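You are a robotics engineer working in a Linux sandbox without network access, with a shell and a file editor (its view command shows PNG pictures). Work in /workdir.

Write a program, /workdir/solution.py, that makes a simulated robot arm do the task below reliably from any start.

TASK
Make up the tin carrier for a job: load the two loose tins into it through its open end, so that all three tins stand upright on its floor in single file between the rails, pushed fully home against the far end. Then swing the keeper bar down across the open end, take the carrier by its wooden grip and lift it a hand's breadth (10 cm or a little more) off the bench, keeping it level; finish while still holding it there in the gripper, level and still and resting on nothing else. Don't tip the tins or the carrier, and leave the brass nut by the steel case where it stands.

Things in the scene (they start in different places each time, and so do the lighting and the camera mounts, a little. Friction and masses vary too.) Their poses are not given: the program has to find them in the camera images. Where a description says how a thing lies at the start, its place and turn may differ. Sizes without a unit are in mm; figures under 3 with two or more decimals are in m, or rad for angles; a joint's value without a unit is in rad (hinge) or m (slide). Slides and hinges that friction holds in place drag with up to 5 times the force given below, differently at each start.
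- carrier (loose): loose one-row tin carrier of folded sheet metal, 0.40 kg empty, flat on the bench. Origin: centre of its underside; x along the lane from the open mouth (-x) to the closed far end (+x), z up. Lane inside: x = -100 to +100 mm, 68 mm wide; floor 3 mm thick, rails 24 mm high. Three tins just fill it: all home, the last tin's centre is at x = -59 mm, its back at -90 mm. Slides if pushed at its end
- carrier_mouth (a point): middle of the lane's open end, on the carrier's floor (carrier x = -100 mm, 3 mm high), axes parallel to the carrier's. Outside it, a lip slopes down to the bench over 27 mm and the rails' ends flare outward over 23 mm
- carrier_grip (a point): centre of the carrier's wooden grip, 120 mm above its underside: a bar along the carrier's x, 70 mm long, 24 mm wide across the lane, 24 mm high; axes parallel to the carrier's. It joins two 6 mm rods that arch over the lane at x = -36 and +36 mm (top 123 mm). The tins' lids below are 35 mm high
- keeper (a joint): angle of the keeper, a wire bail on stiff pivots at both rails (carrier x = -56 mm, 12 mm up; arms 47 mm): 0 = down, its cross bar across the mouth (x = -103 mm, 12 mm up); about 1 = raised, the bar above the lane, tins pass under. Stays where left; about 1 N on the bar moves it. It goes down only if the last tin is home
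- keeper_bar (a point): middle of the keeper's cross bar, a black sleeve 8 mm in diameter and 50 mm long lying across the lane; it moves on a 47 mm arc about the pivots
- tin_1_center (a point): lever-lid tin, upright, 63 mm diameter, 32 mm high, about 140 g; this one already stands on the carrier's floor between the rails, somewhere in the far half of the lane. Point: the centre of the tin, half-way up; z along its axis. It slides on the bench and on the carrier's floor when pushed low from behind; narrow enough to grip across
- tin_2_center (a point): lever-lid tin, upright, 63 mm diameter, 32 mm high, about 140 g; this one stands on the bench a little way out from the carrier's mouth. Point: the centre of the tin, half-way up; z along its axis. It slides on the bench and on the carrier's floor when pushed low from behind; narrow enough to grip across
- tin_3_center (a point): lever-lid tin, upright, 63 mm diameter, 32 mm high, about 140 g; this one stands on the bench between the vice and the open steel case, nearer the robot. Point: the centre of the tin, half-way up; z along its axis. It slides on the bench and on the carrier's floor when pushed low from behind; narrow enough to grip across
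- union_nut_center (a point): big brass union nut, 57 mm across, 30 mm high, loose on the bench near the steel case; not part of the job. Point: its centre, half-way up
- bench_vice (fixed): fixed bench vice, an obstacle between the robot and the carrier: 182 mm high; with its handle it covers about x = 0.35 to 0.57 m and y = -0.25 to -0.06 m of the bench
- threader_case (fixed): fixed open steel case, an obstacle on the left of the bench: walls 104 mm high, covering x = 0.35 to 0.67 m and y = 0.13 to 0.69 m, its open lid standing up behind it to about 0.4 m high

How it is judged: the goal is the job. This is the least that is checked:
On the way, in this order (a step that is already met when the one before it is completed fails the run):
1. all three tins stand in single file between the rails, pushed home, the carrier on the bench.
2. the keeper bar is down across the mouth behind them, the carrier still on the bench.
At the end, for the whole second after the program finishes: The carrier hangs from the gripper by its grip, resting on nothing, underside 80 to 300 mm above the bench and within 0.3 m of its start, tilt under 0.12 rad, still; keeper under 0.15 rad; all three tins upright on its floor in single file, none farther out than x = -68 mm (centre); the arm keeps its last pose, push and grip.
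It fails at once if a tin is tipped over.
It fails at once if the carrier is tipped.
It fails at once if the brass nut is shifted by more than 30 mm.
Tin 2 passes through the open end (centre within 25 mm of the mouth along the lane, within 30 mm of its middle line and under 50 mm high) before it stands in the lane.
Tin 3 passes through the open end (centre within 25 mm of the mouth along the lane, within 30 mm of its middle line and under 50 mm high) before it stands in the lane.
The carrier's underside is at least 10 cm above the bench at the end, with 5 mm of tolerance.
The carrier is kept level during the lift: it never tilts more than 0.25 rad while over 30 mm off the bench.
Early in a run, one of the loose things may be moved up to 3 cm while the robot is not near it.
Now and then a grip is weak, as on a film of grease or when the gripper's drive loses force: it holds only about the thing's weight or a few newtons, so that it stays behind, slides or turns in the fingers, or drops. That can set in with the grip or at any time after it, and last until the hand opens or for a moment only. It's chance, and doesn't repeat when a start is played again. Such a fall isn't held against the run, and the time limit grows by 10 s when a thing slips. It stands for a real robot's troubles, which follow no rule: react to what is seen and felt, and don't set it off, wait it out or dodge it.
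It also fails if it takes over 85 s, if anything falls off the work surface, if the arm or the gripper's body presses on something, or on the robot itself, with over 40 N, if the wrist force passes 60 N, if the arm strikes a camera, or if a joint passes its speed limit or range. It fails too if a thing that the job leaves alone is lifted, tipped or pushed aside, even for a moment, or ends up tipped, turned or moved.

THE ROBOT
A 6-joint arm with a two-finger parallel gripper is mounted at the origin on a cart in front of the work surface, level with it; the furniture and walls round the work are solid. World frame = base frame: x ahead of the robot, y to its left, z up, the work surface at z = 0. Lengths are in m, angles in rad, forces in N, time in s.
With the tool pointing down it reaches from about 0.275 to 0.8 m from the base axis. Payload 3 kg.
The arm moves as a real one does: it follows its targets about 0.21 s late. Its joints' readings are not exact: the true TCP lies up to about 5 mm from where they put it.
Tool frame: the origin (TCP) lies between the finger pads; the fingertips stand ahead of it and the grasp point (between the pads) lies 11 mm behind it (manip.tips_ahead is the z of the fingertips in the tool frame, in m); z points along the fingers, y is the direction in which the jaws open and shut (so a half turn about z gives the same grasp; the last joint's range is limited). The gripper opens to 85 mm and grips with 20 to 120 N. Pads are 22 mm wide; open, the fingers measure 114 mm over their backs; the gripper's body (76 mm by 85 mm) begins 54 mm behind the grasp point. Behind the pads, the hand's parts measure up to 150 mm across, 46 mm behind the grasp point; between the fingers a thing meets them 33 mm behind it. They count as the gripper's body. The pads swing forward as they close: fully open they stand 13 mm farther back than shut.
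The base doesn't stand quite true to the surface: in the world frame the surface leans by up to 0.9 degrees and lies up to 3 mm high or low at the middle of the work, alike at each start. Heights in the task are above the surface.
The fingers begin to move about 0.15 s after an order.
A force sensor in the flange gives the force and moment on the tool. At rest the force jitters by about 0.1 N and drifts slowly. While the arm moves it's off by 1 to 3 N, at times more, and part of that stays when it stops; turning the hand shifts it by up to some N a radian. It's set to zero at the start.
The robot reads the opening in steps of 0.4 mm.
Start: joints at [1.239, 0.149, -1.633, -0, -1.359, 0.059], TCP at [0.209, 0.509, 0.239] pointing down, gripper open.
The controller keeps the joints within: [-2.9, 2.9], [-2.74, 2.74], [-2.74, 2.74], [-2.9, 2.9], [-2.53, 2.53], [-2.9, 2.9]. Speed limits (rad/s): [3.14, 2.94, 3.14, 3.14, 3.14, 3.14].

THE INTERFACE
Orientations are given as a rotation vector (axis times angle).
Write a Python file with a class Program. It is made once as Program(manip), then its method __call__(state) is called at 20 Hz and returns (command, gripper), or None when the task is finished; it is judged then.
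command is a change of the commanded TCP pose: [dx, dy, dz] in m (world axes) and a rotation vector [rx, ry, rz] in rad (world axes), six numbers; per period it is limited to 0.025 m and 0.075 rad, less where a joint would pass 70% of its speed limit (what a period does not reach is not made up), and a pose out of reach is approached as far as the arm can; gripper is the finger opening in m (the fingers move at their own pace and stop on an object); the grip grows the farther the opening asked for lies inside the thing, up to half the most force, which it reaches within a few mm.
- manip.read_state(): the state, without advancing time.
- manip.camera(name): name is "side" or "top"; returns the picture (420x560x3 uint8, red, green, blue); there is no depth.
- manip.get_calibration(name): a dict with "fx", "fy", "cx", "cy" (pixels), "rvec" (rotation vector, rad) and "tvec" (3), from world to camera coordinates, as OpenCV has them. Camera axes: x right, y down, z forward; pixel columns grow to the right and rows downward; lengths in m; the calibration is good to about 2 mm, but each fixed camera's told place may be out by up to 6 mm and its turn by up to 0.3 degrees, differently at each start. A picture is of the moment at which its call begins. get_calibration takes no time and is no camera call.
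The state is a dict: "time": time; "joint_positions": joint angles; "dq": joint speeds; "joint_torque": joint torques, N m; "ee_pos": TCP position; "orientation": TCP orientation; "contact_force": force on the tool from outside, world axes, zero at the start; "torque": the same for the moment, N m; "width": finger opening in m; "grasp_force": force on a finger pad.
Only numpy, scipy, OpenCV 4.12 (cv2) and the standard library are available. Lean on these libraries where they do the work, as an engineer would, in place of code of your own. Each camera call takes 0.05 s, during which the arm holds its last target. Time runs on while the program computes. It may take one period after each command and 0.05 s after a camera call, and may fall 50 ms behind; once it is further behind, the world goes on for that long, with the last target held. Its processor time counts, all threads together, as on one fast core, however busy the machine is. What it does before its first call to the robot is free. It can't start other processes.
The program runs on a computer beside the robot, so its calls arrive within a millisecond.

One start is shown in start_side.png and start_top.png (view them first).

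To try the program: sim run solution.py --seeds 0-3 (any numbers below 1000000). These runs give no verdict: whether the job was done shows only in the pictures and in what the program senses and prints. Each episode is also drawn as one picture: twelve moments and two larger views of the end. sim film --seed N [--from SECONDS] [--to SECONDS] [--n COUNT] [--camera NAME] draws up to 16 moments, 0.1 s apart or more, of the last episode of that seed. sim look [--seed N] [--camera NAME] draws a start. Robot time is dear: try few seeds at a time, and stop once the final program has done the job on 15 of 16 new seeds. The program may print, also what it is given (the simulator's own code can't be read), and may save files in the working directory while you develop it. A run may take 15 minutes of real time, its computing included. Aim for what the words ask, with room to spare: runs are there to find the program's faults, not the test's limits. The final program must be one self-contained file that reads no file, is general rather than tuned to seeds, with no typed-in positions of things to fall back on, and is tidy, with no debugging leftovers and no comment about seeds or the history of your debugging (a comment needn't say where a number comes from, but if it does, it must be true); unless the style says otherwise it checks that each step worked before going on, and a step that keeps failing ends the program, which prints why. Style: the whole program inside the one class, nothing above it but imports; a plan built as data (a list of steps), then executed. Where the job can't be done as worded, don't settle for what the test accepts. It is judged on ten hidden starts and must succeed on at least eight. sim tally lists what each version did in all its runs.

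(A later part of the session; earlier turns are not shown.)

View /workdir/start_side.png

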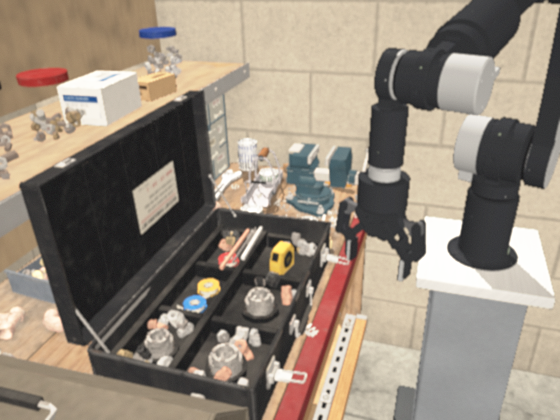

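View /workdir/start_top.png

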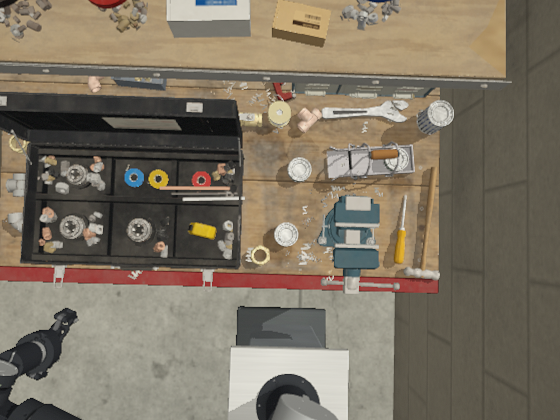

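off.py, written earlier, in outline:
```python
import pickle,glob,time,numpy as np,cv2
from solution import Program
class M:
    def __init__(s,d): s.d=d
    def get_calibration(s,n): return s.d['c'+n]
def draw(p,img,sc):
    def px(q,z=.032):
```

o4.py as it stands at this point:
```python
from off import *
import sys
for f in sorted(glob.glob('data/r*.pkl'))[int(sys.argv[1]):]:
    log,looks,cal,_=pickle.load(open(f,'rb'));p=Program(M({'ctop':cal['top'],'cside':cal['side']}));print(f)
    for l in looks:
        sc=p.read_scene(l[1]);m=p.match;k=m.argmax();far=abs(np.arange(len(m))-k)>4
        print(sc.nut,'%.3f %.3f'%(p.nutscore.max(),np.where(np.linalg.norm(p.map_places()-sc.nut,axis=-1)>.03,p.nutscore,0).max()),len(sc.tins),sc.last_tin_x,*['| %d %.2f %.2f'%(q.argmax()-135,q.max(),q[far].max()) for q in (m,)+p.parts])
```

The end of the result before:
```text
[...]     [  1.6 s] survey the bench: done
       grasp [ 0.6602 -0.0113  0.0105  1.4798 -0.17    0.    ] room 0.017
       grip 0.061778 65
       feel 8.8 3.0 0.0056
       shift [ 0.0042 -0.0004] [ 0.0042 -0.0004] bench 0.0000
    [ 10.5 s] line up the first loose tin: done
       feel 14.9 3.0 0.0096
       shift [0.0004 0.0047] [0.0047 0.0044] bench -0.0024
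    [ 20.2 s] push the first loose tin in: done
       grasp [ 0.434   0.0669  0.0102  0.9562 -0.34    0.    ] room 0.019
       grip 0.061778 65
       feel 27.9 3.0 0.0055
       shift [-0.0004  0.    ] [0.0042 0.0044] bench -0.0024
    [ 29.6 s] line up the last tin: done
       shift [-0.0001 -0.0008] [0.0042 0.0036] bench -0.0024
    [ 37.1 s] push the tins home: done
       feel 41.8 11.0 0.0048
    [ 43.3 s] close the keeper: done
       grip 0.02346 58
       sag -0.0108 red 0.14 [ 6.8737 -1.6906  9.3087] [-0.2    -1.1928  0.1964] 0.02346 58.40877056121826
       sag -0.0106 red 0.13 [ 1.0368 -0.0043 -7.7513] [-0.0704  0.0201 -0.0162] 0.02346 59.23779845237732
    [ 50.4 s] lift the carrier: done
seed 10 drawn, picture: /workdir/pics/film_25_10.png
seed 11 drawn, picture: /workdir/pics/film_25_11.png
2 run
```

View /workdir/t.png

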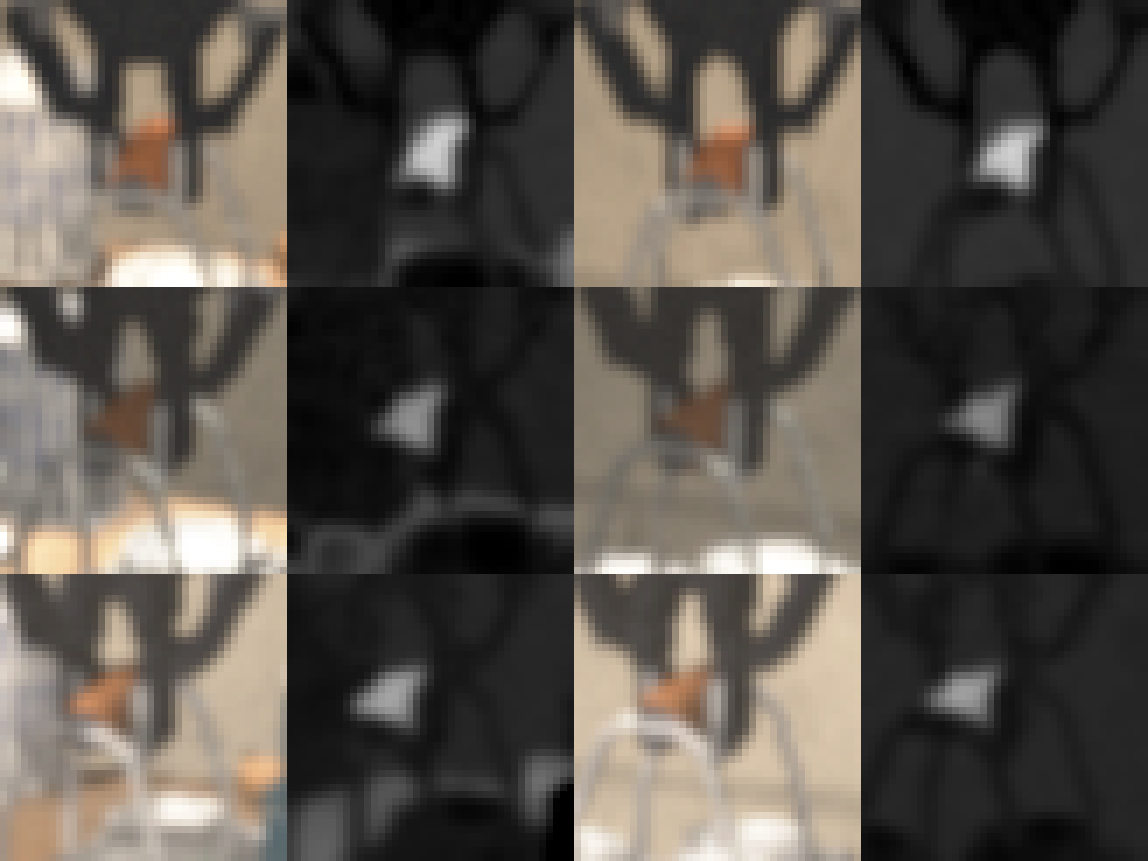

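```bash
cd /workdir; sim film --seed 10 --from 3.2 --to 4.8 --n 4 --camera top; sim look --seed 10 --camera top; ls data | grep 345139
```

View /workdir/pics/film_25_10.png

```text
picture: /workdir/pics/part_0_10.png
picture: /workdir/pics/look_1.png
```

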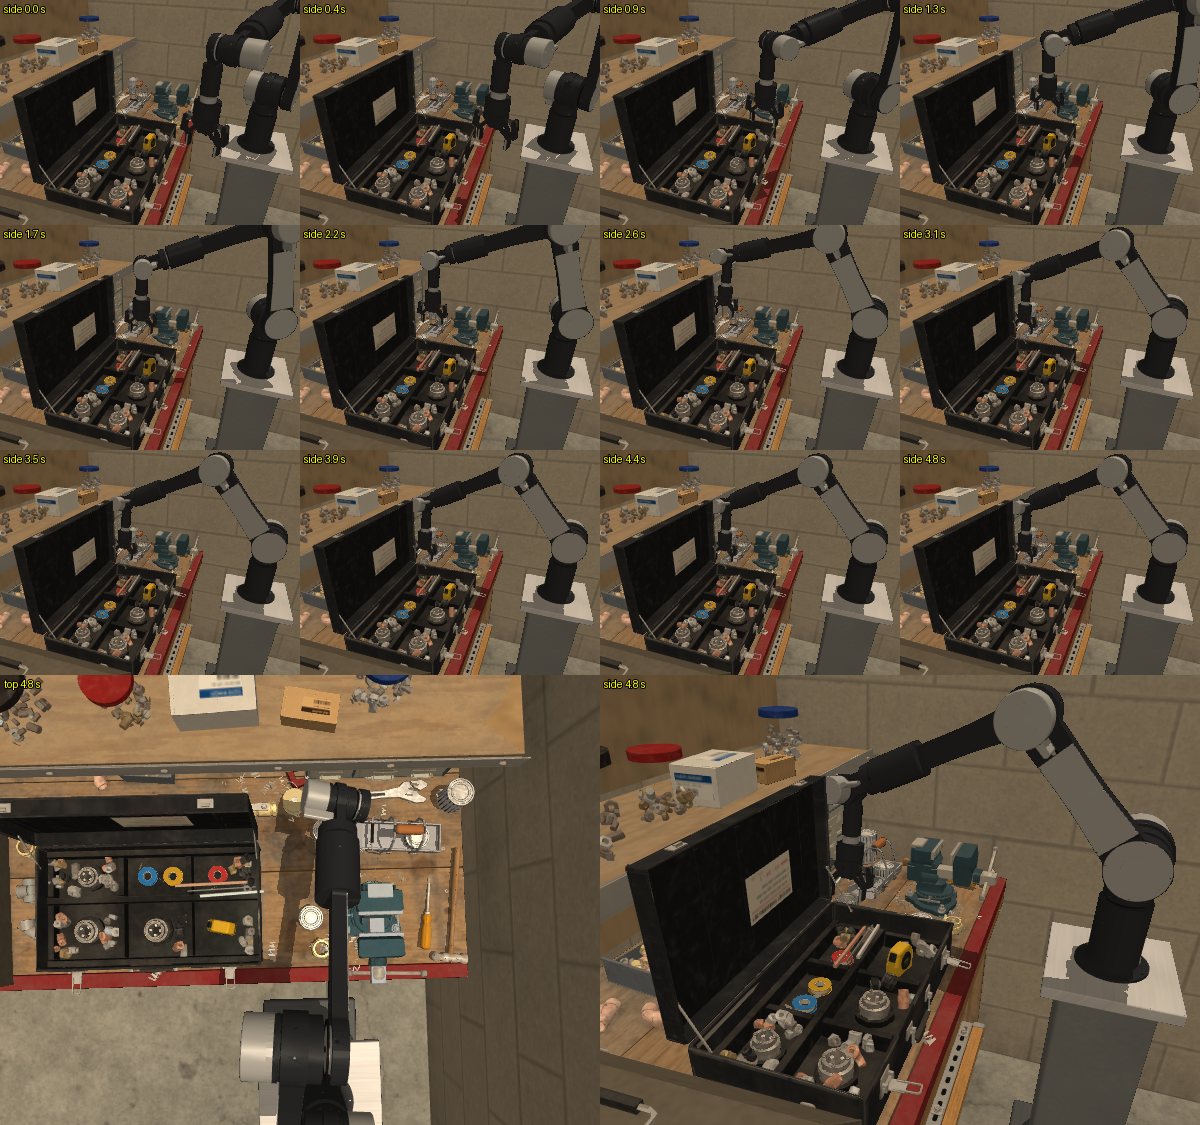

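```bash
cd /workdir; cat > /tmp/tail.py <<'E'

class Look(Program):
    def build_plan(s): return super().build_plan()[:1]
Full=Program
Program=Look
E
cat dbg.py /tmp/tail.py > dbg2.py; sim run dbg2.py --seeds 10 | grep -E "look|s\]"; sim run dbg2.py --seeds 12-22 | grep -E "look|s\]"
cat > o8.py <<'E'
from off import *
T=[];seen=set()
for f in sorted(glob.glob('data/r*.pkl')):
    log,looks,cal,sides=pickle.load(open(f,'rb'));k=tuple(cal['top']['tvec'])
    if k in seen: continue
    seen.add(k);p=Program(M({'ctop':cal['top'],'cside':cal['side']}))
    sc=p.scene=p.read_scene(looks[0][1]);b=p.sample(looks[0][1].astype('f4'),p.map_places(),.032)[...,::-1].clip(0,255).astype('u1')
    b=cv2.resize(b,None,fx=2,fy=2);m=cv2.resize((sc.clutter_distance==0).astype('u1'),None,fx=2,fy=2,interpolation=0)
    cv2.drawContours(b,cv2.findContours(m,cv2.RETR_LIST,1)[0],-1,(0,0,255),1)
    g=p.choose_tin_grasp(sc.tins[0])
    for q in p.hand_points(g,.085):
        if q[2]<.04: cv2.circle(b,tuple(((q[:2]-p.MAP_ORIGIN)*1000)[::-1].astype(int).tolist()),2,(255,255,0),-1)
    cv2.putText(t:=b[::-1,::-1][:330,:330].copy(),'%.3f'%p.clearance(p.hand_points(g,.085)),(5,320),0,.6,(0,255,0),2)
    T.append(t)
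T+=[T[0]*0]*(-len(T)%6)
cv2.imwrite('t.png',np.vstack([np.hstack(T[i:i+6]) for i in range(0,len(T),6)]))
E
python3 o8.py
```

View /workdir/t.png

```text
       look 1.6 [ 0.684  -0.2288  4.6479] [array([-0.202 ,  0.0055]), array([-0.2495, -0.2301])] nut [ 0.396 -0.008] last -inf (0.19 0.13) keeper 1.00
    [  1.6 s] survey the bench: done
       look 1.6 [ 0.6367 -0.2257  4.6545] [array([-0.1848,  0.0033]), array([-0.2143, -0.1194])] nut [0.466 0.106] last -inf (0.20 0.15) keeper 1.11
    [  1.6 s] survey the bench: done
       look 1.6 [ 0.6399 -0.2329  4.6766] [array([-0.1849,  0.0073]), array([-0.2394, -0.1422])] nut [0.476 0.098] last -inf (0.17 0.09) keeper 1.00
    [  1.6 s] survey the bench: done
       look 1.6 [ 0.6538 -0.1997  4.8237] [array([-0.2014, -0.0052]), array([-0.2967, -0.1015])] nut [0.436 0.07 ] last -inf (0.16 0.13) keeper 1.04
    [  1.6 s] survey the bench: done
       look 1.6 [ 0.6473 -0.1798  4.6193] [array([-0.2023,  0.0051]), array([-0.1775, -0.2004])] nut [0.446 0.098] last -inf (0.21 0.18) keeper 1.00
    [  1.6 s] survey the bench: done
       look 1.6 [ 0.6483 -0.2063  4.6981] [array([-0.2166,  0.0017]), array([-0.2157, -0.1623])] nut [0.482 0.092] last -inf (0.18 0.12) keeper 1.16
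    [  1.6 s] survey the bench: done
       look 1.6 [ 0.6563 -0.2167  4.7037] [array([-0.1912, -0.0207]), array([-0.2495, -0.1605])] nut [0.494 0.102] last -inf (0.15 0.09) keeper 0.97
    [  1.6 s] survey the bench: done
       look 1.6 [ 0.654  -0.1949  4.6348] [array([-0.2   , -0.0176]), array([-0.2027, -0.1524])] nut [0.456 0.082] last -inf (0.24 0.81) keeper 0.96
    [  1.6 s] survey the bench: done
       look 1.6 [ 0.6728 -0.1888  4.6337] [array([-0.2059,  0.0052]), array([-0.2055, -0.2489])] nut [ 0.518 -0.016] last -inf (0.26 0.12) keeper 0.96
    [  1.6 s] survey the bench: done
       look 1.6 [ 0.655  -0.2116  4.7432] [array([-0.194 , -0.0086]), array([-0.2535, -0.2132])] nut [0.558 0.076] last -inf (0.18 0.11) keeper 1.03
    [  1.6 s] survey the bench: done
       look 1.6 [ 0.6845 -0.2021  4.6329] [array([-0.1842, -0.0026]), array([-0.2146, -0.1325])] nut [0.458 0.064] last -inf (0.22 0.11) keeper 1.03
    [  1.6 s] survey the bench: done
       look 1.6 [ 0.6642 -0.1927  4.7687] [array([-0.217 , -0.0054]), array([-0.2113, -0.1719])] nut [0.46  0.092] last -inf (0.17 0.13) keeper 1.02
    [  1.6 s] survey the bench: done
```

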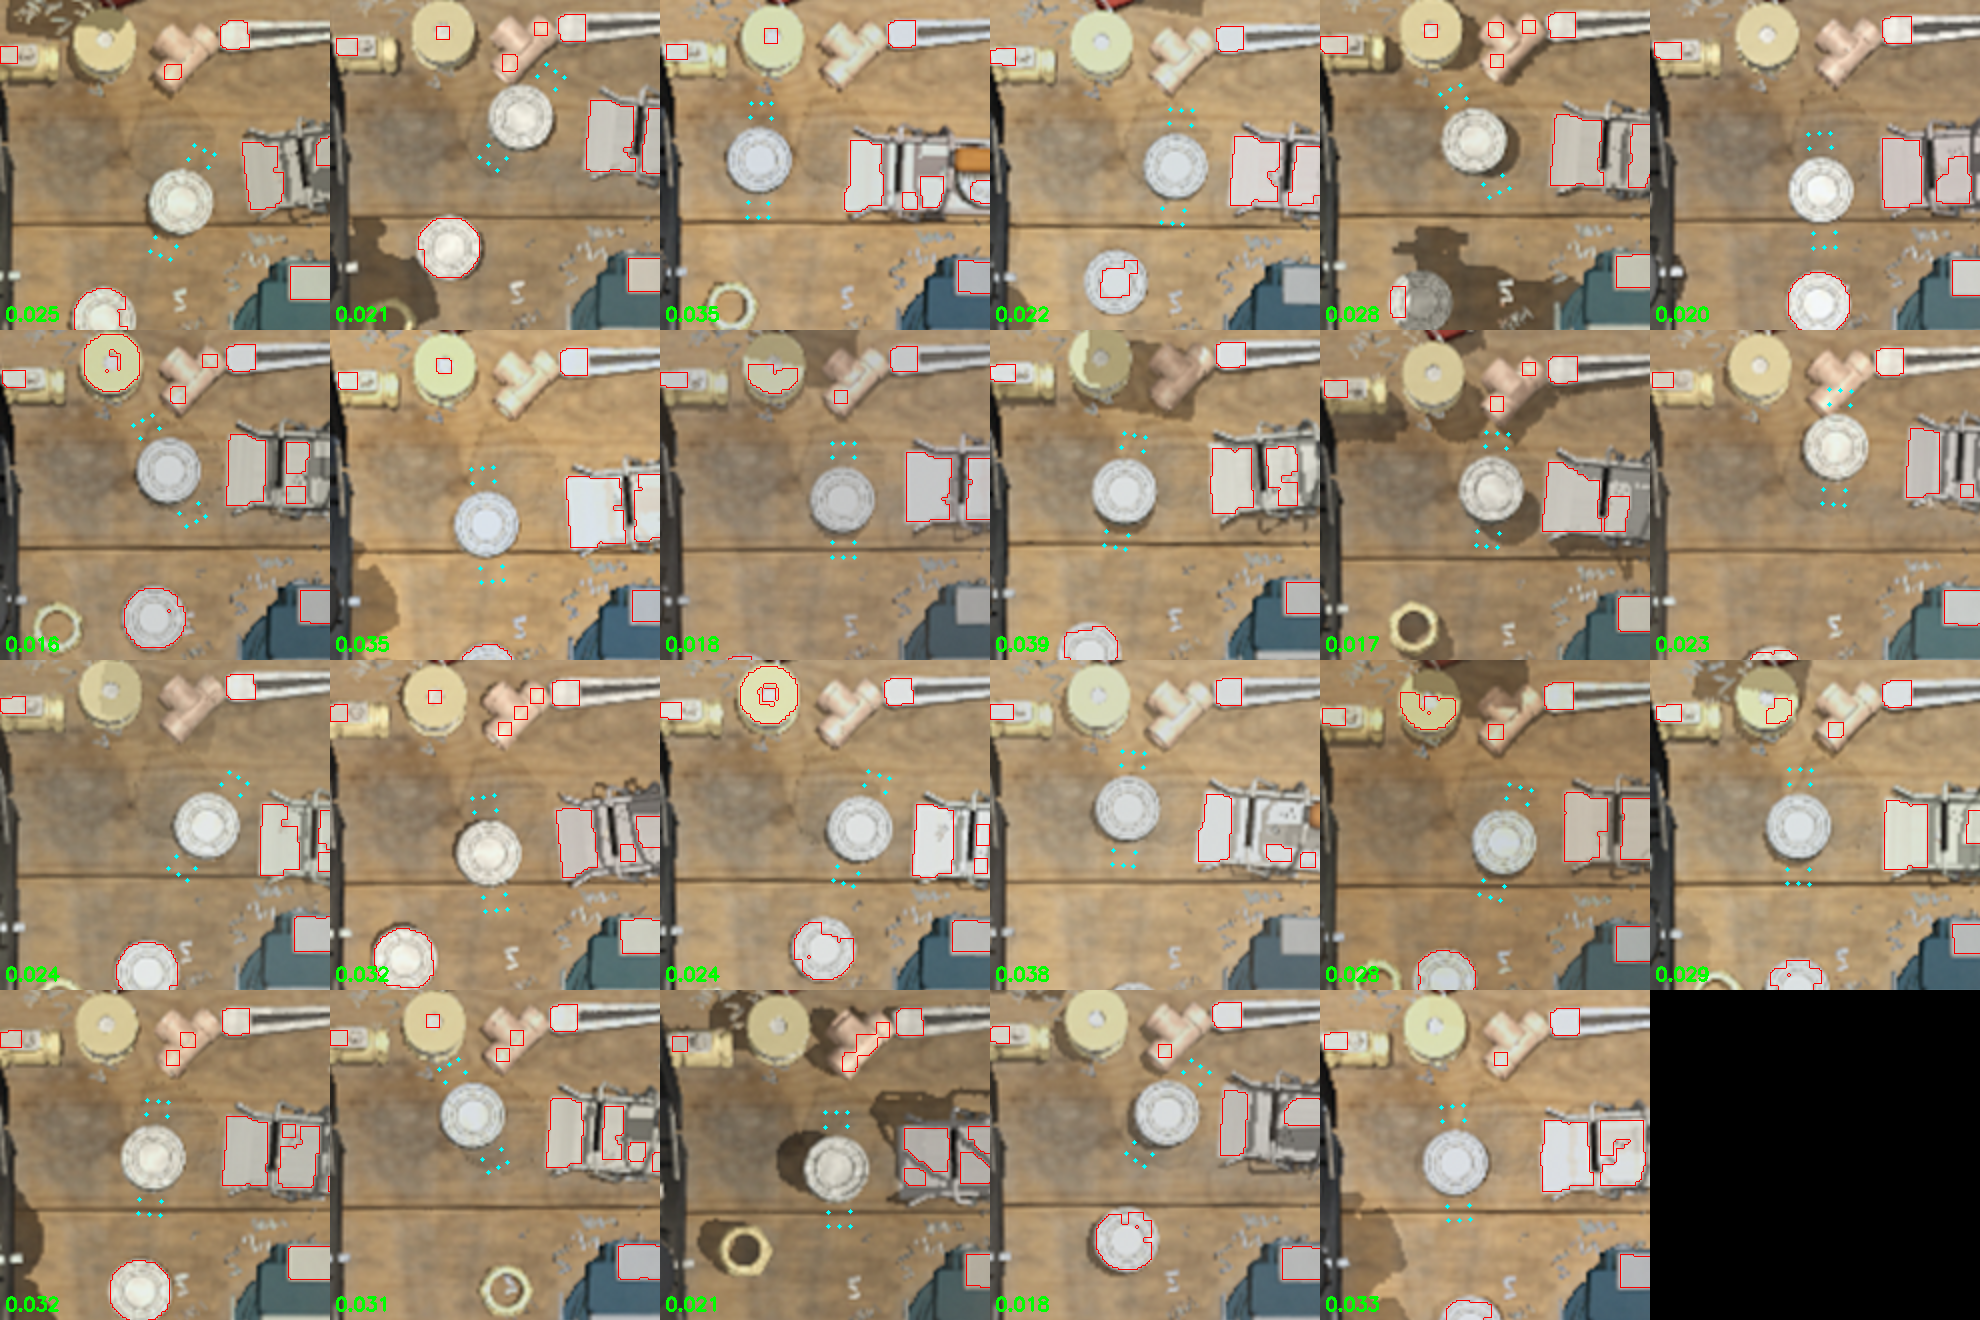

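```bash
cd /workdir; cat > o9.py <<'E'
from off import *
T=[];seen=set()
for f in sorted(glob.glob('data/r*.pkl')):
    log,looks,cal,sides=pickle.load(open(f,'rb'));k=tuple(cal['top']['tvec'])
    if k in seen: continue
    seen.add(k);p=Program(M({'ctop':cal['top'],'cside':cal['side']}))
    pl=p.map_places();b=p.sample(looks[0][1].astype('f4'),pl,.02);b=cv2.GaussianBlur(b,(0,0),1.2)
    w,r,g=p.tints(b);reg=(pl[...,0]>.4)&(pl[...,1]>-.06)&(pl[...,1]<.12)
    sel=reg&(w>np.percentile(w[reg],25));
    for i in range(3):
        c=np.polyfit(w[sel],g[sel],1);res=g-np.polyval(c,w);sel=reg&(abs(res)<.012)&(w>np.percentile(w[reg],20))
    print(c,np.median(w[reg]),np.median(g[reg]),res[sel].std())
    T.append(cv2.resize((128+res*3000).clip(0,255).astype('u1'),None,fx=2,fy=2)[::-1,::-1][:330,:330])
T+=[T[0]*0]*(-len(T)%6)
cv2.imwrite('t.png',np.vstack([np.hstack(T[i:i+6]) for i in range(0,len(T),6)]))
E
python3 o9.py
```

View /workdir/t.png

```text
[0.0491 0.0177] 0.15256141 0.025673423 0.0036912000239060893
[0.0322 0.0155] 0.13253556 0.019552771 0.003741511291687666
[0.1077 0.0051] 0.13974155 0.020755788 0.0036969203194580354
[0.1159 0.0083] 0.13098188 0.023918433 0.0036436074732448492
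[0.0561 0.0129] 0.14370121 0.020348644 0.004458540870058338
[0.095  0.0028] 0.12737677 0.01498704 0.0036615739291366127
[0.0832 0.008 ] 0.13553251 0.019468544 0.0036730747572966314
[0.0559 0.0143] 0.14983405 0.023016302 0.004000942427272028
[0.0907 0.0027] 0.12380197 0.0139142405 0.00335578175135039
[0.083  0.0104] 0.13569827 0.02139019 0.0036890623763657297
[0.0748 0.0065] 0.13643019 0.01671388 0.003855743372188428
[0.0656 0.0078] 0.13588324 0.016870184 0.0033761670287851668
[0.074  0.0123] 0.12468889 0.021443171 0.0032817821243630663
[0.0822 0.0056] 0.13790789 0.017011477 0.0036606999359312877
[0.0981 0.0082] 0.12535137 0.020686142 0.0034511753478280696
[0.1062 0.0082] 0.12284229 0.021379644 0.0032574314152451975
[0.0168 0.0163] 0.16172516 0.019413168 0.003629710919878089
[0.1012 0.0111] 0.12998143 0.024645139 0.003549655349462074
[0.0444 0.015 ] 0.14335994 0.021484341 0.003564731043137746
[0.0772 0.0071] 0.13218345 0.017560236 0.003344984036218901
[0.069  0.0101] 0.13548283 0.019575702 0.003662526315279583
[0.0954 0.0048] 0.12147826 0.016357835 0.0032421985116573636
[0.0542 0.0082] 0.1390063 0.015911805 0.003898916959599324
```

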